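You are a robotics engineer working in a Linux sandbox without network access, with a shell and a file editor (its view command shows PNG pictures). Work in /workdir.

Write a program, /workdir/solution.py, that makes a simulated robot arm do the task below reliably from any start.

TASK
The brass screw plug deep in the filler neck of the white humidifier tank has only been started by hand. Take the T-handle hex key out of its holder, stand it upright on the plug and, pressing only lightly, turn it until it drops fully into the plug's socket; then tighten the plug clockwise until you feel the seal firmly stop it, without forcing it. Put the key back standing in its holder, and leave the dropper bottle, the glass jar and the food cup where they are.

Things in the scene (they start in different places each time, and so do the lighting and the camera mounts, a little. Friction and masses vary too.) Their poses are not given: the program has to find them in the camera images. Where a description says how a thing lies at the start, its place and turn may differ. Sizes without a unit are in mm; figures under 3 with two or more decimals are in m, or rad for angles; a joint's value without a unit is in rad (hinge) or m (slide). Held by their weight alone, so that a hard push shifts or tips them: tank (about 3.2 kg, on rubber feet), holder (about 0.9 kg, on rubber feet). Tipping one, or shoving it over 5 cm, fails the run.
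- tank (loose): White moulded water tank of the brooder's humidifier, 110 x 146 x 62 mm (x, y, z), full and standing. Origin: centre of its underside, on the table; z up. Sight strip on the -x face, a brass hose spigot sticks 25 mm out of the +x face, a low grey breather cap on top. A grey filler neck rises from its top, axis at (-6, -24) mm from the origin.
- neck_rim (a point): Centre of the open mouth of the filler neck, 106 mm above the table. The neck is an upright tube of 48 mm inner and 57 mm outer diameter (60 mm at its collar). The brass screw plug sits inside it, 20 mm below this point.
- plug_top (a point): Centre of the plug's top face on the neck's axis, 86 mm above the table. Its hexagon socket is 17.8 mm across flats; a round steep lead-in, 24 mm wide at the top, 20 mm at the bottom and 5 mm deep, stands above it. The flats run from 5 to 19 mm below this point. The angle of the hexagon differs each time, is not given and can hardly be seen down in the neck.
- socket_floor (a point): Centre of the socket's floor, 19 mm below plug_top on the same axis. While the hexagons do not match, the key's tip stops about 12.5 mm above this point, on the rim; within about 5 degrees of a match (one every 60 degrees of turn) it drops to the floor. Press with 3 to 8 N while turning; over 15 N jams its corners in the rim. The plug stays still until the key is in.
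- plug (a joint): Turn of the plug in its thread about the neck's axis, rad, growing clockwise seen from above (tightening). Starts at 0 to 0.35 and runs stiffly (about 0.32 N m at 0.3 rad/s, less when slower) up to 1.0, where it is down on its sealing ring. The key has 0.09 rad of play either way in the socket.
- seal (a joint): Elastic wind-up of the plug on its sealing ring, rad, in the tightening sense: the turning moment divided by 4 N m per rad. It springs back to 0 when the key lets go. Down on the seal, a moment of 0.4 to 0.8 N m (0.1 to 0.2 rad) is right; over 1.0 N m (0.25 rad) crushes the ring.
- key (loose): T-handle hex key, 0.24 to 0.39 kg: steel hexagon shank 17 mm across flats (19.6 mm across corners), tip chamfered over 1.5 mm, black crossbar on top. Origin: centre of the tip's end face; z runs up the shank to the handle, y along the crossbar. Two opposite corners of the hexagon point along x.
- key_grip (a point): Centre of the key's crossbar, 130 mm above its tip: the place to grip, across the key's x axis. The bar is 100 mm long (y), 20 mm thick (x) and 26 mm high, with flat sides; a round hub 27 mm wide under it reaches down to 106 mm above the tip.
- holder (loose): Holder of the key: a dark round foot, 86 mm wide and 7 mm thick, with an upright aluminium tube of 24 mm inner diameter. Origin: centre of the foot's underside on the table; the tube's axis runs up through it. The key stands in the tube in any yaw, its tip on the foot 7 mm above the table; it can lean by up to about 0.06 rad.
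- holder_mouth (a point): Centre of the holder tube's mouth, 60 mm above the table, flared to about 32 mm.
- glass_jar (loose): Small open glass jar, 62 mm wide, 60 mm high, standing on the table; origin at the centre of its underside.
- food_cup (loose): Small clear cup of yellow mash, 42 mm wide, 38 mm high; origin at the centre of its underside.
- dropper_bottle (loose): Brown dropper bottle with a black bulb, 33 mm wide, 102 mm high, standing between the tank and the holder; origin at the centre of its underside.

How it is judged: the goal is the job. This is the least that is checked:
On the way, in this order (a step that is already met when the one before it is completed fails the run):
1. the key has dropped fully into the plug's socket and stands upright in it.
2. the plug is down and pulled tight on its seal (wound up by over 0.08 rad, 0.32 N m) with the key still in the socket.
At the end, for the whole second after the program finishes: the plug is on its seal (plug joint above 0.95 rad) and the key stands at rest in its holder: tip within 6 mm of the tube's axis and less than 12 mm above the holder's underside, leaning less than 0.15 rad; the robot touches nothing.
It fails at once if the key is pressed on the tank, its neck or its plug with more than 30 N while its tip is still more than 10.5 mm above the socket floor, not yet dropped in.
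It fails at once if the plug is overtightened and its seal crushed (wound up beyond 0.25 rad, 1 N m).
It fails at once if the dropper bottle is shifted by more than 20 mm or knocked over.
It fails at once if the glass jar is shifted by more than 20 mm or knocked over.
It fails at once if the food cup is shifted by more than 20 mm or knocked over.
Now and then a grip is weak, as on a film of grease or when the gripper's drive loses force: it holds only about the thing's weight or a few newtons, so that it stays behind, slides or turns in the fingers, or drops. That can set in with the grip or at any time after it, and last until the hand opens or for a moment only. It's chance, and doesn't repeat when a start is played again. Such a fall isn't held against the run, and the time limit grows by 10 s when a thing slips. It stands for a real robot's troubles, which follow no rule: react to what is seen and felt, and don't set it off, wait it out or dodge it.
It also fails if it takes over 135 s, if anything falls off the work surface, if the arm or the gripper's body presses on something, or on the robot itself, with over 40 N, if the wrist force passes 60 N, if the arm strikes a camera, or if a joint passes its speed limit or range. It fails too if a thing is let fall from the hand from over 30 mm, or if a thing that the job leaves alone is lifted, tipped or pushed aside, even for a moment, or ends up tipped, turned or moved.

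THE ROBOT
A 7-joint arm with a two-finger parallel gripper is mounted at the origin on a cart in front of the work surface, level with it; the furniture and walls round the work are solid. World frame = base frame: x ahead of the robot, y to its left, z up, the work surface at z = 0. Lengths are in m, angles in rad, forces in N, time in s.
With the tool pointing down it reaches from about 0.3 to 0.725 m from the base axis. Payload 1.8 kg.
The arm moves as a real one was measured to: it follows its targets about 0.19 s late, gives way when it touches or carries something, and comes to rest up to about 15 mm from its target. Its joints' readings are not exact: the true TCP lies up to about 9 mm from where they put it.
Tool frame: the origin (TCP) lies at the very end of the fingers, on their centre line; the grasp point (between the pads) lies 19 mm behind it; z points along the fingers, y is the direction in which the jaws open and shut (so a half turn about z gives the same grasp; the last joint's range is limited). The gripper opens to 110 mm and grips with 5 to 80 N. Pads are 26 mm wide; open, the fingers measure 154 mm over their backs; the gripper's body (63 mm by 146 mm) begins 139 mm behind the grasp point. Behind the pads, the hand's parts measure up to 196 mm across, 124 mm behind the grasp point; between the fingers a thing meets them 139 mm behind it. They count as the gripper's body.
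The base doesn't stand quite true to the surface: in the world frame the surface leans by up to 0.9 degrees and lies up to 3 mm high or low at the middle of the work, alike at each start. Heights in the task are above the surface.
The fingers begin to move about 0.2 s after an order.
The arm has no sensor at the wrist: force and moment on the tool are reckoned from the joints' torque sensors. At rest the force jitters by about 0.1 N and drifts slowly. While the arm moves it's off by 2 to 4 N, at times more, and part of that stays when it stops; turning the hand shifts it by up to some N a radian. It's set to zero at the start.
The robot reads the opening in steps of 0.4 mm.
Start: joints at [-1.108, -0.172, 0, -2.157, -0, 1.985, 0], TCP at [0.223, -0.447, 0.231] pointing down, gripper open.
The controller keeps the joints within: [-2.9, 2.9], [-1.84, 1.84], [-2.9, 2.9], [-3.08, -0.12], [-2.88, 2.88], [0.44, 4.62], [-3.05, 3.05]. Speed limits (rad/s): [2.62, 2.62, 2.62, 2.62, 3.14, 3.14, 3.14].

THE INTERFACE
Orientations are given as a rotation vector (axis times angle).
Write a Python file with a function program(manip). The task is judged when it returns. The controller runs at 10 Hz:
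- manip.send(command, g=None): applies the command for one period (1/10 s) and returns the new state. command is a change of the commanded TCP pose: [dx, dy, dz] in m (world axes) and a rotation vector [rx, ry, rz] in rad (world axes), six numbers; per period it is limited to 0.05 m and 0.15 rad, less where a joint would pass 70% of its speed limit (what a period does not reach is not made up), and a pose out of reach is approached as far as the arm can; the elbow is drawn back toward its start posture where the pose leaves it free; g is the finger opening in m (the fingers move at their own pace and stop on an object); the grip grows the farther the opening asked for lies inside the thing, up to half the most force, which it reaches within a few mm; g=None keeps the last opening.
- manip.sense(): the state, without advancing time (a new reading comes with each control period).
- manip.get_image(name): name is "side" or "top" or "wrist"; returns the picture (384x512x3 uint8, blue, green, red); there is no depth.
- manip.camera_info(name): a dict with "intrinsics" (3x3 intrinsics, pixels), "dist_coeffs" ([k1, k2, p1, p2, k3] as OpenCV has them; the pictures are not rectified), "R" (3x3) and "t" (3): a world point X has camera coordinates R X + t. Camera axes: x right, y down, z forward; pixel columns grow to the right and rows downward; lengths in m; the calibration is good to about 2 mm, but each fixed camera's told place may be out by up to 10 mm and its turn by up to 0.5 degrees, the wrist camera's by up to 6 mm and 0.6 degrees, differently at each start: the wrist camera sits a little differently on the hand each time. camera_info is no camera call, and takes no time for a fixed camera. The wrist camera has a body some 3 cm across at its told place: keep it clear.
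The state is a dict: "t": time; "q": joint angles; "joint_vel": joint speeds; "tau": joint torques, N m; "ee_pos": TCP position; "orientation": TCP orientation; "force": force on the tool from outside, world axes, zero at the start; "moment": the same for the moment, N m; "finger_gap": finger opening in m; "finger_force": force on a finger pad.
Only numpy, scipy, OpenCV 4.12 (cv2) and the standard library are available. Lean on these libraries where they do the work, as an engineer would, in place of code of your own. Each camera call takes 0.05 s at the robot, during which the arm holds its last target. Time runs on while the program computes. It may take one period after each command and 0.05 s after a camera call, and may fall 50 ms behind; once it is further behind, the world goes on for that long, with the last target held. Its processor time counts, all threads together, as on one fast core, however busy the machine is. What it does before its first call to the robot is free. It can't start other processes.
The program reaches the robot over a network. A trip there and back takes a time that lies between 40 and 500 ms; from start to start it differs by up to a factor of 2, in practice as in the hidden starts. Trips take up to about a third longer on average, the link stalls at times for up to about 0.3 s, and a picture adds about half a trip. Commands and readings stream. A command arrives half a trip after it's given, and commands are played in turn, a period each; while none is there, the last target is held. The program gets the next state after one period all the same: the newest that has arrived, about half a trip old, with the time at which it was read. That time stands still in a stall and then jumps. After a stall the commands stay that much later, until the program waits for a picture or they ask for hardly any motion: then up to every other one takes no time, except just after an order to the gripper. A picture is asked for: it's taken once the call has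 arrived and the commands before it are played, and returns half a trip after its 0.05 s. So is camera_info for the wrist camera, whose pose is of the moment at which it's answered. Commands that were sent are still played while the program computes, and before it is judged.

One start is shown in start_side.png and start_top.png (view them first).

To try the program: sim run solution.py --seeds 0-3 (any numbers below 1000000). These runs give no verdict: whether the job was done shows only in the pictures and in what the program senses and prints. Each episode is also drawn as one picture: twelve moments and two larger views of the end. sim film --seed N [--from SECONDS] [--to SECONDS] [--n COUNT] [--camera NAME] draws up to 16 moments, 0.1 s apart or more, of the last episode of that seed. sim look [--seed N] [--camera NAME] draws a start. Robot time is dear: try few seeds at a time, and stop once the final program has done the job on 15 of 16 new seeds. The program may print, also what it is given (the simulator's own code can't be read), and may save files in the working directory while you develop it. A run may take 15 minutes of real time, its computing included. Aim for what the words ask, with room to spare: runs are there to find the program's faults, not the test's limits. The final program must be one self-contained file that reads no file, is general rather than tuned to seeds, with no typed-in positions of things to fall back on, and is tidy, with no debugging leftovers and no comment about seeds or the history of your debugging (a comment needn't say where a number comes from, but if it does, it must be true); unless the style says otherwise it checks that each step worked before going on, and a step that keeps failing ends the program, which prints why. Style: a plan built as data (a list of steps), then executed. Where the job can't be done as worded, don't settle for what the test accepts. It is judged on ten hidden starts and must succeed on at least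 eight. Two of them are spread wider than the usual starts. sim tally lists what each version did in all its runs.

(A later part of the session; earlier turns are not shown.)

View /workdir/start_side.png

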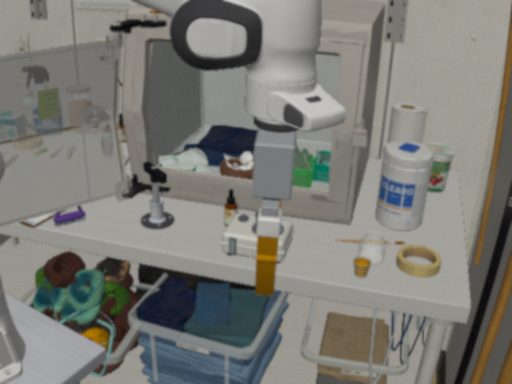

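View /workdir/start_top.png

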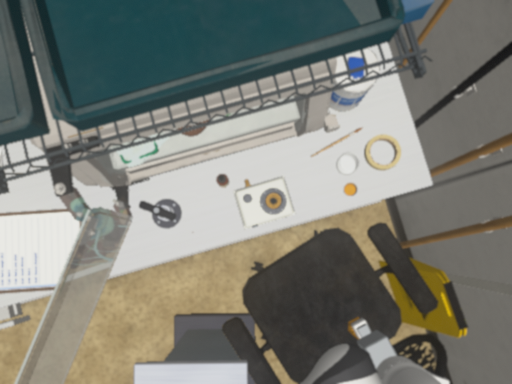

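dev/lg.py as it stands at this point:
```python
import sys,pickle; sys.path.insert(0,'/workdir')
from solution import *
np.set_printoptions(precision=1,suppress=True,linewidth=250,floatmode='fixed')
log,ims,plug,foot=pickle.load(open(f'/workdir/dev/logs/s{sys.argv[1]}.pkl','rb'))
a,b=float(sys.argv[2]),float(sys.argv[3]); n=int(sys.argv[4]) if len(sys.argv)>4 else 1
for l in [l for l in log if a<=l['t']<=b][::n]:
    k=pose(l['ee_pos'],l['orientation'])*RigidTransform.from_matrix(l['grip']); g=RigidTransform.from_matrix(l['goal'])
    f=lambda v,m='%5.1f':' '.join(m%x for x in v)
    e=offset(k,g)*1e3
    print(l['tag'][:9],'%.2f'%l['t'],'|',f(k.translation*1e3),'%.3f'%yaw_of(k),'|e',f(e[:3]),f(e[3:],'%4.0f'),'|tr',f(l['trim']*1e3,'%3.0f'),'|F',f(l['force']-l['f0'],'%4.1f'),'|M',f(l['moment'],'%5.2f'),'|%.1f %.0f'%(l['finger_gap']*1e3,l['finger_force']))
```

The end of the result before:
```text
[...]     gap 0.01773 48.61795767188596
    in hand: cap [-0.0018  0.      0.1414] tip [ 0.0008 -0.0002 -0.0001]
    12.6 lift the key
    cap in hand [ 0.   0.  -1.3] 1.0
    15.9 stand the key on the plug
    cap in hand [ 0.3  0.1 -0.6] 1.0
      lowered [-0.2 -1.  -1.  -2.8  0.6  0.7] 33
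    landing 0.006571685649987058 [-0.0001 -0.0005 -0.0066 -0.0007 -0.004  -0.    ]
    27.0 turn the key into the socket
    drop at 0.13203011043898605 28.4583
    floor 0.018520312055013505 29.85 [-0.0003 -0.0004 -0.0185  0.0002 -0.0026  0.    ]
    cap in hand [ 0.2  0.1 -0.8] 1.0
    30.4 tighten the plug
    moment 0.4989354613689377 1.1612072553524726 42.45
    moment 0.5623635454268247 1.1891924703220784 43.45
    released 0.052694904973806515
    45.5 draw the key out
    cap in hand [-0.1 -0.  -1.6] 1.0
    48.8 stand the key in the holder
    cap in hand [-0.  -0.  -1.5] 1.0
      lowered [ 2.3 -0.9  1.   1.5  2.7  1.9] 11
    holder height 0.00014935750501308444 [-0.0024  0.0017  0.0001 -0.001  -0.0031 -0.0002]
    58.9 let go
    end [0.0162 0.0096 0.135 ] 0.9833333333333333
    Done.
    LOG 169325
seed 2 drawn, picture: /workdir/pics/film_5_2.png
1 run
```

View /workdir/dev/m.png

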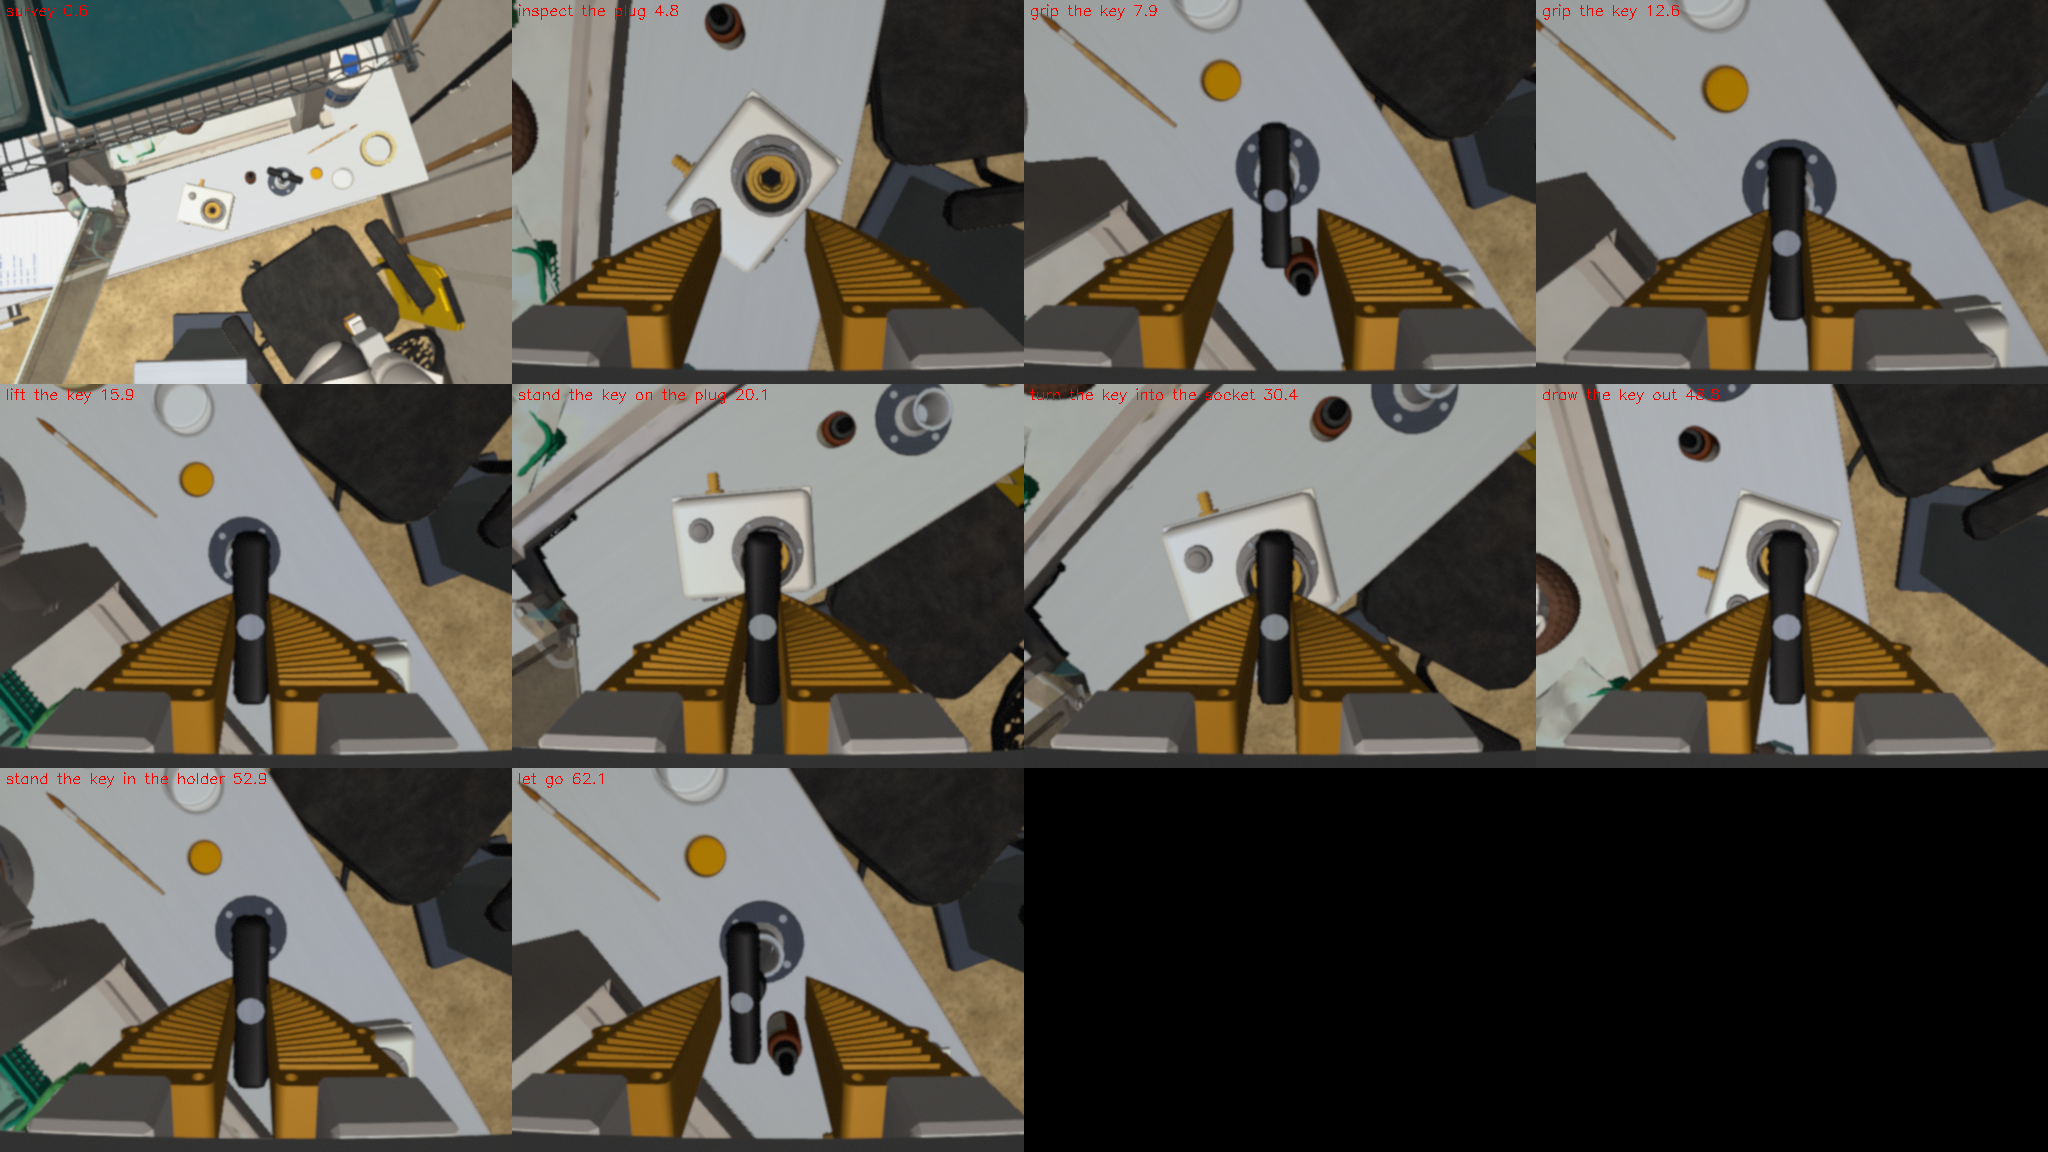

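```bash
cd /workdir; python3 dev/lg.py 2 12 16 3; python3 dev/lg.py 2 20 27 3; python3 dev/lg.py 2 27 30 1; python3 dev/lg.py 2 30 49 3; python3 dev/lg.py 2 55 61.5 2; sim film --seed 2 --from 58.6 --to 63.4 --n 16 --camera wrist
```

```text
grip the  12.05 | 654.2 -288.2   6.6 -1.929 |e   0.1  -0.5   0.9   -2   -1   -0 |tr  10   2   0  14 -28   7 |F -0.5 -2.2  2.0 |M  0.15  0.15  0.17 |17.7 49
lift the  12.85 | 654.0 -288.9   6.5 -1.929 |e   0.1  -0.4  -1.7   -2   -1   -0 |tr  -7   3   7   6  14   0 |F -0.6 -2.2  2.4 |M  0.16  0.16  0.16 |17.7 49
lift the  13.15 | 653.3 -288.6   6.6 -1.929 |e  -0.5   0.0 -14.7   -3    1   -0 |tr  -7   3   7   6  14   0 |F  0.7 -2.9 -0.6 |M -0.14 -0.50  0.18 |17.7 48
lift the  13.45 | 651.0 -287.5   7.9 -1.929 |e  -2.8   1.4 -35.1   -4    8   -0 |tr  -7   3   7   6  14   0 |F  0.4 -2.9 -3.8 |M -0.10 -0.60  0.19 |17.7 48
lift the  13.75 | 651.1 -287.7  21.2 -1.929 |e  -2.6   1.6 -47.7   -6   13   -0 |tr  -7   3   7   6  14   0 |F  0.7 -1.3 -5.0 |M -0.16 -0.49  0.07 |17.7 48
lift the  14.06 | 650.9 -287.7  46.9 -1.929 |e  -2.7   1.9 -47.2   -9   16   -0 |tr  -7   3   7   6  14   0 |F  0.1 -1.3 -4.6 |M -0.12 -0.36  0.07 |17.7 48
lift the  14.35 | 647.1 -287.9  72.3 -1.931 |e  -6.5   1.9 -41.0   -9   23   -3 |tr  -7   3   7   6  14   0 |F -0.7 -0.9 -4.1 |M -0.09 -0.19  0.08 |17.7 48
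lift the  14.65 | 646.1 -289.6  96.0 -1.934 |e  -7.4   0.5 -26.9  -10   24   -5 |tr  -7   3   7   6  14   0 |F  0.4 -0.8 -3.5 |M -0.08 -0.13  0.03 |17.7 48
lift the  14.96 | 644.9 -290.1 113.4 -1.935 |e  -8.6  -0.1 -10.1  -10   24   -7 |tr  -7   3   7   6  14   0 |F -0.6 -0.8 -4.0 |M -0.09 -0.20  0.06 |17.7 48
lift the  15.24 | 644.5 -290.3 119.2 -1.936 |e  -9.0  -0.3  -4.3  -10   24   -7 |tr  -7   3   7   6  14   0 |F -1.4 -0.5 -3.7 |M -0.09 -0.21  0.08 |17.7 48
stand the 20.26 | 569.0 -88.3 121.2 -0.326 |e  -4.4   1.1  -1.8    6   29  -12 |tr   8  -1   7  -2 -15   0 |F -0.0  1.2 -3.9 |M -0.05 -0.19 -0.04 |17.7 48
stand the 20.56 | 569.6 -88.5 121.2 -0.327 |e  -3.8   0.9  10.0    5   27  -12 |tr   8  -1   7  -2 -15   0 |F -0.2  1.6 -4.0 |M -0.02 -0.08 -0.04 |17.7 48
stand the 20.86 | 576.4 -89.9 117.3 -0.326 |e   3.0  -0.5  14.2    2   12  -12 |tr   8  -1   7  -2 -15   0 |F -0.3  0.5 -3.7 |M -0.02 -0.15 -0.04 |17.7 48
stand the 21.16 | 574.9 -90.0 106.0 -0.326 |e   1.5  -0.6   4.1    1   12  -12 |tr   7  -1   7  -3 -18   3 |F  0.1  1.2 -3.7 |M -0.07 -0.12 -0.03 |17.7 48
stand the 21.46 | 573.9 -90.2 101.6 -0.326 |e   0.5  -0.8   3.4    0   13  -11 |tr   7  -1   7  -3 -24   9 |F  0.1  1.2 -3.4 |M -0.06 -0.09 -0.03 |17.7 48
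stand the 21.75 | 575.7 -90.8  98.3 -0.320 |e   2.3  -1.3   3.6   -1    7   -5 |tr   7  -0   7  -2 -25   9 |F -0.2  0.9 -3.0 |M -0.09 -0.09 -0.03 |17.7 48
stand the 22.06 | 575.9 -91.0  93.3 -0.316 |e   2.5  -1.6   0.7   -2    5   -1 |tr   5   0   7  -2 -27   9 |F  0.9 -0.5 -3.7 |M  0.01 -0.07  0.08 |17.7 48
stand the 22.37 | 574.9 -91.2  90.1 -0.316 |e   1.5  -1.7  -1.5   -3    5   -1 |tr   5   1   7  -1 -29  10 |F  0.8  0.1 -3.0 |M -0.05 -0.04  0.06 |17.7 48
stand the 22.65 | 573.8 -91.3  88.6 -0.315 |e   0.4  -1.9  -2.8   -4    3   -0 |tr   5   1   7   1 -30  10 |F  0.3 -0.7 -3.4 |M  0.02 -0.06  0.06 |17.7 48
stand the 22.93 | 573.3 -91.5  88.2 -0.314 |e  -0.1  -2.1  -3.3   -5    2    1 |tr   5   2   7   3 -30  10 |F  0.6 -0.6 -3.1 |M -0.01 -0.04  0.06 |17.7 48
stand the 23.26 | 573.0 -91.7  88.1 -0.314 |e  -0.4  -2.3  -3.4   -6    2    1 |tr   5   3   7   4 -31  10 |F  0.3 -0.4 -2.9 |M -0.02 -0.04  0.04 |17.7 48
stand the 23.56 | 573.0 -91.9  88.1 -0.314 |e  -0.4  -2.5  -3.3   -6    1    1 |tr   5   4   7   7 -31   9 |F  0.4 -0.6 -2.8 |M -0.02 -0.05  0.04 |17.7 48
stand the 23.85 | 573.1 -91.7  88.1 -0.313 |e  -0.3  -2.3  -3.4   -6    1    1 |tr   5   4   7   9 -31   9 |F  0.3 -0.7 -2.6 |M -0.04 -0.04  0.04 |17.7 48
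stand the 24.16 | 573.1 -91.0  88.1 -0.314 |e  -0.3  -1.6  -3.4   -4    1    1 |tr   6   5   7  10 -32   9 |F  0.4 -0.2 -2.4 |M -0.06 -0.03  0.03 |17.7 48
stand the 24.45 | 573.2 -90.3  88.0 -0.314 |e  -0.2  -0.8  -2.6   -2    1    1 |tr   6   5   7  11 -32   8 |F  0.2 -0.2  0.1 |M -0.06 -0.02  0.05 |17.7 48
stand the 24.76 | 573.3 -89.9  88.0 -0.314 |e  -0.1  -0.5   0.1   -1    0    0 |tr   6   5   7  11 -32   8 |F -0.0 -0.2  0.1 |M -0.06 -0.02  0.06 |17.7 48
stand the 25.06 | 573.3 -89.8  86.6 -0.314 |e  -0.1  -0.4   1.2   -1   -0    0 |tr   6   5   7  11 -32   8 |F  0.2 -0.4 -0.2 |M -0.03 -0.03  0.07 |17.7 48
stand the 25.36 | 572.8 -89.6  84.1 -0.315 |e  -0.6  -0.2   1.5   -1   -0    0 |tr   6   5   7  12 -32   8 |F  0.1  0.1 -0.9 |M -0.02 -0.03  0.06 |17.7 48
stand the 25.66 | 572.5 -89.4  81.8 -0.315 |e  -1.0  -0.0   2.3   -1   -1    0 |tr   6   5   7  12 -31   8 |F -0.1 -0.1 -0.0 |M -0.08 -0.04  0.04 |17.7 48
stand the 25.95 | 572.9 -89.7  80.8 -0.315 |e  -0.5  -0.3   3.8   -1   -2    0 |tr   6   5   7  12 -31   8 |F  0.3 -0.0 -0.1 |M -0.12 -0.09  0.04 |17.7 48
stand the 26.25 | 573.3 -89.9  79.7 -0.315 |e  -0.1  -0.4   4.8   -1   -4    0 |tr   6   5   7  12 -29   8 |F -0.1 -0.1  2.3 |M -0.03  0.20  0.07 |17.7 48
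stand the 26.53 | 573.3 -89.9  79.6 -0.315 |e  -0.1  -0.5   6.0   -1   -4    0 |tr   6   5   7  13 -28   8 |F -0.3 -0.0  3.2 |M -0.01  0.25  0.07 |17.7 48
stand the 26.86 | 573.3 -89.9  79.5 -0.315 |e  -0.1  -0.5   6.9   -1   -4    0 |tr   6   5   7  13 -27   8 |F -0.6 -0.5  3.8 |M -0.02  0.27  0.06 |17.7 48
turn the  27.07 | 573.3 -89.9  79.5 -0.315 |e  -0.1  -0.5   7.3   -1   -4   14 |tr   6   5   7  13 -26   8 |F -0.6 -0.5  4.0 |M  0.01  0.28  0.07 |17.7 48
turn the  27.16 | 573.3 -89.9  79.5 -0.315 |e  -0.1  -0.5   7.5   -1   -4   28 |tr   6   5   7  13 -25   8 |F -0.4 -0.3  4.2 |M -0.00  0.28  0.06 |17.7 48
turn the  27.25 | 573.3 -90.0  79.5 -0.315 |e  -0.1  -0.5   7.6   -1   -4   42 |tr   6   5   7  13 -25   8 |F -0.4 -0.5  4.4 |M  0.01  0.28  0.06 |17.7 48
turn the  27.37 | 573.3 -89.9  79.5 -0.315 |e  -0.1  -0.5   7.7   -1   -4   56 |tr   6   5   7  13 -25   8 |F -0.6 -0.3  4.5 |M -0.01  0.27  0.06 |17.7 48
turn the  27.46 | 573.3 -89.9  79.4 -0.316 |e  -0.1  -0.5   7.8   -0   -4   69 |tr   6   5   7  13 -24   8 |F -0.5 -0.6  4.4 |M -0.01  0.28  0.06 |17.7 48
turn the  27.56 | 573.3 -89.9  79.4 -0.318 |e  -0.1  -0.5   7.9    1   -4   81 |tr   6   5   7  13 -24   8 |F -0.6 -0.8  4.2 |M  0.02  0.27  0.08 |17.7 48
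turn the  27.67 | 573.2 -90.0  79.4 -0.326 |e  -0.2  -0.6   8.0    3   -4   87 |tr   6   5   7  13 -23   8 |F -0.1 -0.2  4.6 |M  0.01  0.27  0.08 |17.7 48
turn the  27.75 | 573.2 -90.0  79.4 -0.335 |e  -0.2  -0.6   8.1    3   -4   92 |tr   6   5   7  12 -23   8 |F -0.2  0.2  4.5 |M -0.02  0.28  0.07 |17.7 48
turn the  27.86 | 573.2 -90.0  79.3 -0.349 |e  -0.3  -0.6   8.1    3   -4   92 |tr   6   5   7  11 -22   8 |F -0.2 -0.0  4.4 |M -0.03  0.26  0.07 |17.7 48
turn the  27.96 | 573.1 -90.1  79.3 -0.362 |e  -0.3  -0.7   8.2    3   -4   93 |tr   6   5   7  11 -22   8 |F -0.0  0.2  3.6 |M  0.00  0.12  0.04 |17.7 48
turn the  28.03 | 573.1 -90.0  79.2 -0.373 |e  -0.3  -0.6   8.3    3   -4   96 |tr   6   5   7  11 -21   8 |F  0.2  0.3  3.7 |M -0.08  0.18  0.07 |17.7 48
turn the  28.16 | 573.1 -90.0  79.1 -0.390 |e  -0.3  -0.6   8.5    2   -4   93 |tr   6   5   7  11 -21   8 |F  0.3  0.3  3.6 |M -0.12  0.17  0.08 |17.7 48
turn the  28.27 | 573.1 -89.9  79.1 -0.405 |e  -0.3  -0.5   8.7    2   -4   91 |tr   6   5   7  11 -21   8 |F -0.2  0.2  3.9 |M -0.14  0.15  0.06 |17.7 48
turn the  28.36 | 573.0 -89.9  79.1 -0.418 |e  -0.4  -0.5   8.8    2   -4   92 |tr   6   5   7  11 -20   8 |F  0.5 -0.1  0.8 |M -0.31 -0.11  0.05 |17.7 48
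turn the  28.46 | 573.0 -90.0  77.1 -0.433 |e  -0.4  -0.6   7.4    1   -4   92 |tr   6   5   7  11 -20   8 |F  1.5 -0.1  0.1 |M -0.18 -0.31  0.07 |17.7 48
turn the  28.56 | 572.9 -89.9  75.0 -0.447 |e  -0.5  -0.4   6.2    1   -4   78 |tr   6   5   7  11 -20   8 |F  1.6 -0.5  0.1 |M -0.25 -0.33  0.10 |17.7 48
turn the  28.66 | 572.9 -89.8  73.6 -0.460 |e  -0.5  -0.4   5.9    1   -3   64 |tr   6   5   7  11 -20   8 |F  1.7 -0.7 -0.1 |M -0.20 -0.35  0.09 |17.7 48
turn the  28.74 | 572.9 -89.8  73.0 -0.471 |e  -0.5  -0.4   6.4    1   -3   54 |tr   6   5   7  11 -20   8 |F  1.9 -0.5  0.1 |M -0.20 -0.34  0.11 |17.7 48
turn the  28.85 | 572.8 -89.8  72.7 -0.485 |e  -0.6  -0.4   7.2    0   -2   39 |tr   6   5   7  11 -20   8 |F  2.0 -0.3  0.7 |M -0.23 -0.30  0.12 |17.7 48
turn the  28.94 | 572.8 -89.8  72.4 -0.494 |e  -0.6  -0.4   7.9    0   -2   30 |tr   6   5   7  11 -20   8 |F  1.5 -0.1  0.4 |M -0.23 -0.30  0.09 |17.7 48
turn the  29.06 | 572.8 -89.8  71.7 -0.499 |e  -0.6  -0.4   8.2    0   -2   26 |tr   6   5   7  11 -20   8 |F  1.5 -0.1  0.2 |M -0.20 -0.32  0.09 |17.7 48
turn the  29.16 | 572.8 -89.8  70.8 -0.501 |e  -0.6  -0.3   8.3    0   -2   24 |tr   6   5   7  11 -20   8 |F  1.8 -0.5  0.2 |M -0.17 -0.32  0.10 |17.7 48
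turn the  29.26 | 572.8 -89.7  69.6 -0.501 |e  -0.6  -0.3   8.2    0   -2   24 |tr   6   5   7  11 -20   8 |F  1.0 -0.4  0.4 |M -0.17 -0.34  0.07 |17.7 48
turn the  29.36 | 572.8 -89.7  68.5 -0.501 |e  -0.6  -0.3   8.0    0   -2   23 |tr   6   5   7  11 -20   8 |F  0.9 -0.3  0.0 |M -0.16 -0.36  0.05 |17.7 48
turn the  29.45 | 572.9 -89.7  67.6 -0.501 |e  -0.5  -0.3   8.2    0   -2   23 |tr   6   5   7  11 -20   8 |F  0.4 -0.5  3.6 |M -0.21 -0.13  0.05 |17.7 48
turn the  29.56 | 573.0 -89.8  67.6 -0.502 |e  -0.4  -0.3   8.9    0   -2   23 |tr   6   5   7  11 -20   8 |F  0.0 -0.4  3.4 |M -0.13 -0.10  0.04 |17.7 48
turn the  29.66 | 573.0 -89.8  67.6 -0.502 |e  -0.4  -0.4   9.4    0   -2   23 |tr   6   5   7  11 -20   8 |F -0.0 -0.4  2.9 |M -0.15 -0.08  0.03 |17.7 48
turn the  29.76 | 573.0 -89.8  67.5 -0.502 |e  -0.4  -0.4   9.8    0   -2   23 |tr   6   5   7  11 -20   8 |F -0.3 -0.4  3.3 |M -0.15 -0.03  0.02 |17.7 48
turn the  29.85 | 573.1 -89.8  67.5 -0.502 |e  -0.3  -0.4  10.4    0   -3   23 |tr   6   5   7  11 -20   8 |F -0.3 -0.3  4.1 |M -0.14  0.05  0.04 |17.7 48
tighten t 30.46 | 573.2 -89.8  67.5 -0.502 |e  -0.2  -0.4  10.3    0   -3   48 |tr   6   5   7  11 -20   8 |F -1.0 -0.4  5.5 |M -0.11  0.22  0.03 |17.7 48
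tighten t 30.63 | 573.2 -89.8  67.4 -0.502 |e  -0.2  -0.4  10.1   -0   -3  123 |tr   6   5   7  11 -20   8 |F -1.0 -0.4  5.5 |M -0.11  0.23  0.04 |17.7 48
tighten t 31.06 | 573.5 -89.8  67.4 -0.544 |e   0.1  -0.4  10.0   -1   -3  106 |tr   6   5   7  11 -20   8 |F -0.4 -0.6  5.4 |M -0.02  0.19  0.07 |17.7 48
tighten t 31.35 | 573.7 -89.8  67.5 -0.584 |e   0.3  -0.4   9.8   -1   -3  141 |tr   6   5   7  11 -20   8 |F -0.2 -0.3  4.8 |M  0.03  0.15  0.08 |17.7 48
tighten t 31.65 | 573.7 -89.9  67.4 -0.635 |e   0.3  -0.4   9.7   -1   -3  165 |tr   6   5   7  11 -20   8 |F -0.5  0.5  5.3 |M  0.04  0.36  0.05 |17.7 48
tighten t 31.96 | 573.6 -89.9  67.4 -0.708 |e   0.2  -0.5   9.4   -1   -2  166 |tr   6   5   7  11 -20   8 |F -1.5  1.1  5.2 |M  0.06  0.45  0.08 |17.7 48
tighten t 32.27 | 573.6 -89.8  67.4 -0.780 |e   0.2  -0.4   9.2   -1   -1  169 |tr   6   5   7  11 -20   8 |F -1.5  0.9  4.9 |M  0.08  0.43  0.19 |17.7 48
tighten t 32.55 | 573.5 -89.8  67.4 -0.848 |e   0.1  -0.4   9.1   -2   -0  177 |tr   6   5   7  11 -20   8 |F -2.7  0.5  5.8 |M  0.09  0.43  0.26 |17.7 48
tighten t 32.86 | 573.5 -89.7  67.4 -0.923 |e   0.1  -0.3   8.7   -2    1  125 |tr   6   5   7  11 -20   8 |F -2.0  0.6  6.0 |M  0.08  0.45  0.29 |17.7 48
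tighten t 33.17 | 573.5 -89.7  67.4 -0.988 |e   0.1  -0.3   8.4   -2    1   85 |tr   6   5   7  11 -20   8 |F -2.5  0.4  5.9 |M  0.09  0.43  0.27 |17.7 48
tighten t 33.45 | 573.5 -89.7  67.4 -1.016 |e   0.1  -0.2   8.1   -1    2   81 |tr   6   5   7  11 -20   8 |F -2.3 -0.1  5.6 |M  0.11  0.42  0.27 |17.7 48
tighten t 33.76 | 573.5 -89.6  67.4 -1.042 |e   0.1  -0.2   7.8   -2    2   79 |tr   6   5   7  11 -20   8 |F -2.4 -0.4  6.3 |M  0.09  0.45  0.28 |17.7 48
tighten t 34.06 | 573.5 -89.6  67.4 -1.066 |e   0.1  -0.2   7.5   -2    2   79 |tr   6   5   7  11 -20   8 |F -1.6 -0.5  5.7 |M  0.11  0.43  0.32 |17.7 48
tighten t 34.35 | 573.4 -89.6  67.4 -1.089 |e   0.0  -0.2   7.2   -2    3   80 |tr   6   5   7  11 -20   8 |F -1.6 -0.5  5.4 |M  0.12  0.41  0.33 |17.7 48
tighten t 34.65 | 573.4 -89.6  67.4 -1.113 |e   0.0  -0.2   7.0   -2    3   80 |tr   6   5   7  11 -20   8 |F -1.7 -0.4  5.0 |M  0.11  0.36  0.30 |17.7 48
tighten t 34.96 | 573.4 -89.6  67.4 -1.138 |e   0.0  -0.2   6.9   -2    4   79 |tr   6   5   7  11 -20   8 |F -1.8 -0.7  4.7 |M  0.12  0.34  0.33 |17.7 48
tighten t 35.26 | 573.4 -89.5  67.4 -1.161 |e  -0.0  -0.1   6.7   -2    4   79 |tr   6   5   7  11 -20   8 |F -1.4 -0.6  5.0 |M  0.09  0.36  0.32 |17.7 48
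tighten t 35.56 | 573.4 -89.5  67.4 -1.185 |e  -0.0  -0.1   6.6   -2    4   79 |tr   6   5   7  11 -20   8 |F -1.6 -1.1  4.6 |M  0.12  0.32  0.35 |17.7 48
tighten t 35.86 | 573.4 -89.5  67.4 -1.209 |e  -0.0  -0.1   6.5   -2    5   79 |tr   6   5   7  11 -20   8 |F -0.7 -0.7  4.7 |M  0.09  0.35  0.34 |17.7 48
tighten t 36.15 | 573.4 -89.5  67.4 -1.233 |e  -0.0  -0.1   6.4   -2    5   80 |tr   6   5   7  11 -20   8 |F -1.3 -0.2  4.5 |M  0.07  0.30  0.29 |17.7 48
tighten t 36.46 | 573.4 -89.5  67.4 -1.257 |e  -0.0  -0.1   6.3   -2    5   80 |tr   6   5   7  11 -20   8 |F -2.0 -0.5  4.9 |M  0.06  0.29  0.29 |17.7 48
tighten t 36.77 | 573.4 -89.4  67.4 -1.282 |e  -0.0  -0.0   6.2   -2    6   79 |tr   6   5   7  11 -20   8 |F -1.7 -0.5  4.6 |M  0.06  0.28  0.32 |17.7 48
tighten t 37.04 | 573.3 -89.4  67.4 -1.304 |e  -0.1   0.0   6.2   -2    6   81 |tr   6   5   7  11 -20   8 |F -1.5 -0.6  4.8 |M  0.05  0.30  0.33 |17.7 48
tighten t 37.36 | 573.3 -89.4  67.5 -1.329 |e  -0.1   0.0   6.1   -2    7   80 |tr   6   5   7  11 -20   8 |F -1.1  0.3  5.0 |M  0.01  0.30  0.27 |17.7 48
tighten t 37.59 | 573.3 -89.4  67.4 -1.348 |e  -0.1   0.1   5.9   -2    7   85 |tr   6   5   7  11 -20   8 |F -1.2 -0.3  5.2 |M  0.01  0.32  0.30 |17.7 48
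tighten t 37.96 | 573.3 -89.4  67.5 -1.377 |e  -0.1   0.0   5.8   -2    7   72 |tr   6   5   7  11 -20   8 |F -1.1 -0.4  5.6 |M  0.02  0.33  0.30 |17.7 48
tighten t 38.26 | 573.3 -89.3  67.5 -1.400 |e  -0.1   0.1   5.6   -2    8   72 |tr   6   5   7  11 -20   8 |F -0.8 -0.8  4.8 |M  0.03  0.30  0.33 |17.7 48
tighten t 38.56 | 573.3 -89.3  67.5 -1.424 |e  -0.1   0.1   5.4   -2    8   72 |tr   6   5   7  11 -20   8 |F -1.4 -0.5  4.8 |M  0.02  0.27  0.32 |17.7 48
tighten t 38.86 | 573.3 -89.3  67.5 -1.448 |e  -0.1   0.1   5.4   -3    8   73 |tr   6   5   7  11 -20   8 |F -1.5 -0.0  4.9 |M -0.01  0.27  0.28 |17.7 48
tighten t 39.14 | 573.3 -89.3  67.4 -1.470 |e  -0.1   0.1   5.2   -3    8   74 |tr   6   5   7  11 -20   8 |F -1.4  0.1  4.4 |M -0.01  0.22  0.26 |17.7 48
tighten t 39.46 | 573.3 -89.3  67.5 -1.496 |e  -0.1   0.1   5.2   -3    8   73 |tr   6   5   7  11 -20   8 |F -1.5 -0.9  3.9 |M  0.02  0.18  0.34 |17.7 48
tighten t 39.76 | 573.3 -89.3  67.5 -1.520 |e  -0.1   0.1   5.2   -3    8   73 |tr   6   5   7  11 -20   8 |F -1.9 -1.1  3.9 |M  0.02  0.16  0.36 |17.7 48
tighten t 40.06 | 573.3 -89.3  67.5 -1.543 |e  -0.1   0.1   5.3   -3    8   73 |tr   6   5   7  11 -20   8 |F -2.2 -0.9  3.5 |M  0.02  0.11  0.34 |17.7 48
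tighten t 40.35 | 573.4 -89.3  67.5 -1.566 |e  -0.0   0.2   5.3   -3    8   74 |tr   6   5   7  11 -20   8 |F -1.7 -1.4  3.8 |M  0.03  0.14  0.37 |17.7 48
tighten t 40.65 | 573.4 -89.2  67.5 -1.589 |e  -0.1   0.2   5.4   -3    8   76 |tr   6   5   7  11 -20   8 |F -2.1 -0.8  3.5 |M  0.01  0.12  0.37 |17.7 48
tighten t 40.96 | 573.4 -89.2  67.5 -1.610 |e  -0.0   0.2   5.4   -3    9   78 |tr   6   5   7  11 -20   8 |F -1.7 -0.4  3.3 |M  0.01  0.09  0.38 |17.7 48
tighten t 41.27 | 573.4 -89.2  67.5 -1.633 |e   0.0   0.2   5.5   -3    8   79 |tr   6   5   7  11 -20   8 |F -1.6 -0.7  3.7 |M  0.04  0.12  0.46 |17.7 48
tighten t 41.56 | 573.5 -89.2  67.5 -1.655 |e   0.0   0.3   5.6   -3    8   74 |tr   6   5   7  11 -20   8 |F -1.3 -0.9  3.3 |M  0.06  0.10  0.50 |17.7 48
tighten t 41.86 | 573.5 -89.1  67.5 -1.678 |e   0.1   0.3   5.6   -3    8   51 |tr   6   5   7  11 -20   8 |F -2.0 -0.8  3.5 |M  0.07  0.07  0.55 |17.7 48
tighten t 42.17 | 573.5 -89.1  67.5 -1.685 |e   0.1   0.3   5.6   -3    8   43 |tr   6   5   7  11 -20   8 |F -2.0 -0.4  3.4 |M  0.07  0.07  0.53 |17.7 48
tighten t 42.45 | 573.5 -89.1  67.5 -1.686 |e   0.1   0.3   5.6   -3    8   43 |tr   6   5   7  11 -20   8 |F -2.1 -0.5  3.9 |M  0.06  0.08  0.54 |17.7 48
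tighten t 42.76 | 573.5 -89.1  67.5 -1.686 |e   0.1   0.3   5.6   -2    8   72 |tr   6   5   7  11 -20   8 |F -2.2 -0.6  3.5 |M  0.06  0.08  0.54 |17.7 48
tighten t 43.06 | 573.5 -89.1  67.5 -1.707 |e   0.1   0.3   5.6   -2    8   52 |tr   6   5   7  11 -20   8 |F -2.3 -0.8  3.7 |M  0.07  0.07  0.60 |18.1 48
tighten t 43.34 | 573.5 -89.1  67.5 -1.714 |e   0.1   0.3   5.6   -3    8   45 |tr   6   5   7  11 -20   8 |F -2.4 -0.7  3.5 |M  0.08  0.05  0.62 |18.1 48
tighten t 43.66 | 573.5 -89.1  67.5 -1.714 |e   0.1   0.3   5.6   -3    8   24 |tr   6   5   7  11 -20   8 |F -2.4 -0.8  3.8 |M  0.08  0.05  0.60 |18.1 48
tighten t 43.80 | 573.5 -89.1  67.5 -1.714 |e   0.1   0.4   5.6   -3    8  -65 |tr   6   5   7  11 -20   8 |F -2.3 -0.7  3.5 |M  0.08  0.06  0.60 |18.1 48
tighten t 44.25 | 573.6 -89.1  67.5 -1.700 |e   0.2   0.3   5.6   -3    8 -153 |tr   6   5   7  11 -20   8 |F -2.3 -0.7  3.5 |M  0.09  0.08  0.54 |18.1 48
tighten t 44.55 | 573.6 -89.1  67.5 -1.625 |e   0.2   0.4   5.6   -3    6 -122 |tr   6   5   7  11 -20   8 |F -2.5 -0.8  4.1 |M  0.08  0.18  0.29 |17.7 48
tighten t 44.84 | 573.7 -89.1  67.5 -1.543 |e   0.3   0.3   5.6   -3    5  -40 |tr   6   5   7  11 -20   8 |F -2.6 -0.2  4.5 |M -0.06  0.40  0.09 |17.7 48
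tighten t 45.14 | 573.7 -89.1  67.5 -1.506 |e   0.3   0.3   5.6   -3    4   -3 |tr   6   5   7  11 -20   8 |F -2.6 -0.3  4.9 |M -0.07  0.47  0.09 |17.7 48
tighten t 45.46 | 573.7 -89.1  67.5 -1.503 |e   0.3   0.3   5.6   -3    4    1 |tr   6   5   7  11 -20   8 |F -2.6 -0.1  5.0 |M -0.08  0.46  0.09 |17.7 48
draw the  45.77 | 573.7 -89.1  67.5 -1.502 |e   0.3   0.3   2.4   -3    4    1 |tr  -8   1   7   2  15   0 |F -2.5 -0.2  4.7 |M -0.07  0.47  0.09 |17.7 48
draw the  46.06 | 573.3 -89.0  67.4 -1.502 |e  -0.2   0.3  -5.8   -3    5    1 |tr  -8   1   7   2  15   0 |F -1.3 -0.4  4.8 |M -0.15  0.01  0.08 |17.7 48
draw the  46.35 | 573.1 -89.0  67.6 -1.502 |e  -0.6   0.2 -15.2   -3    6    1 |tr  -8   1   7   2  15   0 |F -0.3 -0.4  1.4 |M -0.24 -0.41  0.07 |17.7 48
draw the  46.65 | 572.2 -88.8  68.0 -1.502 |e  -1.4   0.3 -21.6   -2    8    1 |tr  -8   1   7   2  15   0 |F  1.3 -0.2 -5.3 |M -0.30 -1.10  0.05 |17.7 47
draw the  46.93 | 571.6 -88.7  69.3 -1.502 |e  -2.1   0.4 -23.0   -2   10    1 |tr  -8   1   7   2  15   0 |F  1.9 -0.8 -7.2 |M -0.36 -1.26  0.11 |17.7 47
draw the  47.27 | 572.2 -88.7  77.1 -1.502 |e  -1.4   0.6 -30.5   -1   12    1 |tr  -8   1   7   2  15   0 |F  0.2 -1.7 -4.2 |M -0.47 -0.80  0.10 |17.7 47
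draw the  47.56 | 568.9 -88.0  88.4 -1.501 |e  -4.6   1.4 -34.4   -0   18    2 |tr  -8   1   7   2  15   0 |F -0.6 -1.4 -1.5 |M -0.01 -0.16  0.14 |17.7 47
draw the  47.86 | 567.3 -87.6 107.6 -1.501 |e  -6.1   1.8 -16.5    0   19    2 |tr  -8   1   7   2  15   0 |F -0.9  0.3 -1.2 |M -0.12 -0.19  0.01 |17.7 47
draw the  48.16 | 567.9 -87.6 117.8 -1.500 |e  -5.5   1.9  -6.3    0   17    3 |tr  -8   1   7   2  15   0 |F  0.3 -0.3 -1.3 |M -0.07 -0.17  0.04 |17.7 47
stand the 48.92 | 567.3 -87.5 117.8 -1.500 |e  -6.8   3.8  -6.3    0   18    7 |tr   0  -0   7   0  -0   0 |F  0.4 -0.4 -1.7 |M -0.07 -0.14  0.05 |17.7 47
stand the 55.02 | 655.5 -290.5  71.1 -1.924 |e   2.0  -0.5   2.2    2    4    4 |tr   8  -4   7 -11 -22  -7 |F -1.8 -1.0 -0.2 |M -0.06 -0.06  0.15 |17.7 47
stand the 55.21 | 656.1 -291.1  68.0 -1.926 |e   2.5  -1.1   0.2    1    2    2 |tr   7  -4   7 -11 -22  -8 |F -1.6 -1.1  0.0 |M -0.05 -0.01  0.13 |17.7 47
stand the 55.42 | 655.8 -291.0  65.5 -1.927 |e   2.3  -0.9  -1.7    1    3    2 |tr   6  -4   7 -11 -24  -8 |F -2.0 -0.7 -0.0 |M -0.08 -0.04  0.11 |17.7 47
stand the 55.62 | 655.5 -290.7  63.6 -1.927 |e   2.0  -0.7   1.4    2    3    2 |tr   6  -4   7 -12 -25  -9 |F  0.3  0.1 -0.0 |M -0.08 -0.04  0.12 |17.7 47
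stand the 55.82 | 655.9 -290.8  62.0 -1.927 |e   2.4  -0.8   4.9    1    2    1 |tr   6  -4   7 -12 -25  -9 |F  0.5 -0.0  0.5 |M -0.05  0.00  0.11 |17.7 47
stand the 56.02 | 656.5 -291.3  58.7 -1.928 |e   3.0  -1.3   6.3    0    0    0 |tr   5  -3   7 -12 -25  -9 |F  0.2 -0.2  0.1 |M -0.07 -0.05  0.13 |17.7 47
stand the 56.22 | 656.1 -291.2  53.2 -1.929 |e   2.5  -1.2   5.5    0    0    0 |tr   4  -3   7 -12 -24  -9 |F  0.6  0.5  0.2 |M -0.08 -0.00  0.08 |17.7 47
stand the 56.42 | 655.3 -290.9  47.9 -1.929 |e   1.8  -0.9   5.2    0    1   -0 |tr   4  -3   7 -12 -25  -9 |F  0.6  0.1 -1.0 |M -0.10 -0.08  0.10 |17.7 47
stand the 56.61 | 654.5 -290.4  43.5 -1.929 |e   0.9  -0.4   6.8    1    1    0 |tr   4  -3   7 -12 -25  -9 |F  0.9  0.5 -0.6 |M -0.11 -0.05  0.06 |17.7 47
stand the 56.82 | 654.1 -290.1  38.7 -1.929 |e   0.5  -0.1   8.0    1    1    0 |tr   4  -3   7 -12 -25  -9 |F  0.6 -0.2 -1.1 |M -0.08 -0.09  0.13 |17.7 47
stand the 57.02 | 653.7 -290.0  33.3 -1.929 |e   0.2   0.0   8.5    0   -0   -0 |tr   4  -3   7 -12 -25  -9 |F  1.0 -0.2 -1.1 |M -0.10 -0.09  0.11 |17.7 47
stand the 57.20 | 653.1 -289.7  28.2 -1.929 |e  -0.4   0.3   9.4    0   -0   -0 |tr   4  -3   7 -12 -25  -9 |F  0.9 -0.2 -1.3 |M -0.09 -0.09  0.12 |17.7 47
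stand the 57.42 | 652.2 -289.3  22.5 -1.929 |e  -1.3   0.8   9.7    0    0   -0 |tr   4  -3   7 -12 -25  -9 |F  0.7 -0.3 -0.8 |M -0.08 -0.08  0.12 |17.7 47
stand the 57.62 | 651.4 -288.9  17.3 -1.929 |e  -2.1   1.1   6.8    0    0   -0 |tr   4  -3   7 -13 -25  -9 |F  0.4  0.6 -1.0 |M -0.11 -0.10  0.09 |17.7 47
stand the 57.82 | 650.9 -288.6  12.3 -1.929 |e  -2.6   1.5   4.0   -0   -1   -0 |tr   4  -3   7 -13 -25  -9 |F  0.9  0.8 -0.3 |M -0.13 -0.10  0.04 |17.7 47
stand the 58.02 | 651.0 -288.4   9.1 -1.929 |e  -2.5   1.6   2.8   -1   -2   -0 |tr   4  -3   7 -12 -25  -9 |F  0.1  0.2  0.1 |M -0.10 -0.15  0.12 |17.7 47
stand the 58.19 | 651.0 -288.3   7.7 -1.929 |e  -2.5   1.7   3.3   -1   -3   -0 |tr   4  -3   7 -12 -24  -9 |F  0.1  0.6 -0.2 |M -0.13 -0.18  0.09 |17.7 47
stand the 58.41 | 651.1 -288.3   6.7 -1.929 |e  -2.4   1.7   4.3   -1   -3   -0 |tr   4  -3   7 -12 -23  -9 |F  0.1  0.3  1.4 |M -0.04 -0.04  0.11 |17.7 47
stand the 58.62 | 651.1 -288.3   6.7 -1.929 |e  -2.5   1.7   5.7   -1   -3   -0 |tr   4  -3   7 -12 -23  -9 |F -0.0  0.3  1.5 |M -0.04 -0.06  0.11 |17.7 47
stand the 58.82 | 651.1 -288.3   6.7 -1.929 |e  -2.4   1.7   6.7   -1   -3   -0 |tr   4  -3   7 -12 -22  -9 |F -0.1  0.4  2.6 |M  0.00  0.02  0.12 |17.7 47
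let go 59.01 | 651.1 -288.4   6.6 -1.929 |e  -2.4   1.6   7.1   -1   -3   -0 |tr   4  -3   7 -11 -22  -9 |F -0.1  0.6  2.9 |M  0.01  0.04  0.11 |17.7 47
let go 59.20 | 651.2 -288.3   6.6 -1.929 |e  -2.4   1.7   7.1   -1   -3   -0 |tr   4  -3   7 -11 -22  -9 |F -0.2  0.5  3.3 |M  0.01  0.05  0.11 |17.7 47
let go 59.42 | 651.2 -288.3   6.6 -1.929 |e  -2.4   1.7   7.1   -1   -3   -0 |tr   4  -3   7 -11 -22  -9 |F -0.2  0.5  3.1 |M -0.02 -0.00  0.11 |18.5 25
let go 59.62 | 651.8 -288.7   6.4 -1.929 |e  -1.8   1.3   6.9   -2   -5   -0 |tr   4  -3   7 -11 -22  -9 |F  0.1 -0.2  2.5 |M -0.04 -0.10  0.14 |49.2 0
let go 59.82 | 651.3 -288.5   5.8 -1.929 |e  -2.3   1.5   6.3   -2   -4   -0 |tr   4  -3   7 -11 -22  -9 |F  0.3  0.2  2.5 |M -0.04 -0.07  0.11 |50.0 0
let go 60.02 | 651.3 -288.5   5.8 -1.929 |e  -2.2   1.5   1.8   -2   -4   -0 |tr  -7   3   0   6  14  -0 |F  0.2  0.3  2.7 |M -0.05 -0.07  0.12 |50.0 0
let go 60.22 | 651.3 -288.5   5.8 -1.929 |e  -2.3   1.5 -10.4   -2   -4   -0 |tr  -7   3   0   6  14  -0 |F  0.1  0.1  3.1 |M -0.05 -0.06  0.11 |50.0 0
let go 60.42 | 648.9 -286.7   2.4 -1.927 |e  -4.7   3.4 -29.7    2    3    1 |tr  -7   3   0   6  14  -0 |F  0.7 -0.1  2.9 |M -0.02 -0.04  0.12 |50.0 0
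let go 60.62 | 647.3 -285.4   5.1 -1.926 |e  -6.2   4.6 -41.6    4    8    2 |tr  -7   3   0   6  14  -0 |F  1.1 -0.2  2.1 |M -0.02 -0.06  0.12 |50.0 0
let go 60.82 | 649.4 -286.1  17.4 -1.926 |e  -4.2   3.9 -37.9    5    8    3 |tr  -7   3   0   6  14  -0 |F  0.8  0.2  1.6 |M -0.10 -0.16  0.09 |50.0 0
let go 61.02 | 650.9 -286.8  32.9 -1.925 |e  -2.7   3.2 -23.6    4    7    3 |tr  -7   3   0   6  14  -0 |F -0.1  0.1  1.6 |M -0.10 -0.21  0.13 |50.0 0
let go 61.22 | 651.3 -287.0  45.5 -1.925 |e  -2.3   3.0 -11.0    4    6    4 |tr  -7   3   0   6  14  -0 |F  1.1 -0.6  2.8 |M -0.04 -0.09  0.14 |50.0 0
let go 61.41 | 651.5 -287.1  49.7 -1.925 |e  -2.1   2.9  -6.8    4    6    4 |tr  -7   3   0   6  14  -0 |F  1.8 -0.5  2.4 |M -0.05 -0.07  0.11 |50.0 0
picture: /workdir/pics/part_0_2.png
```

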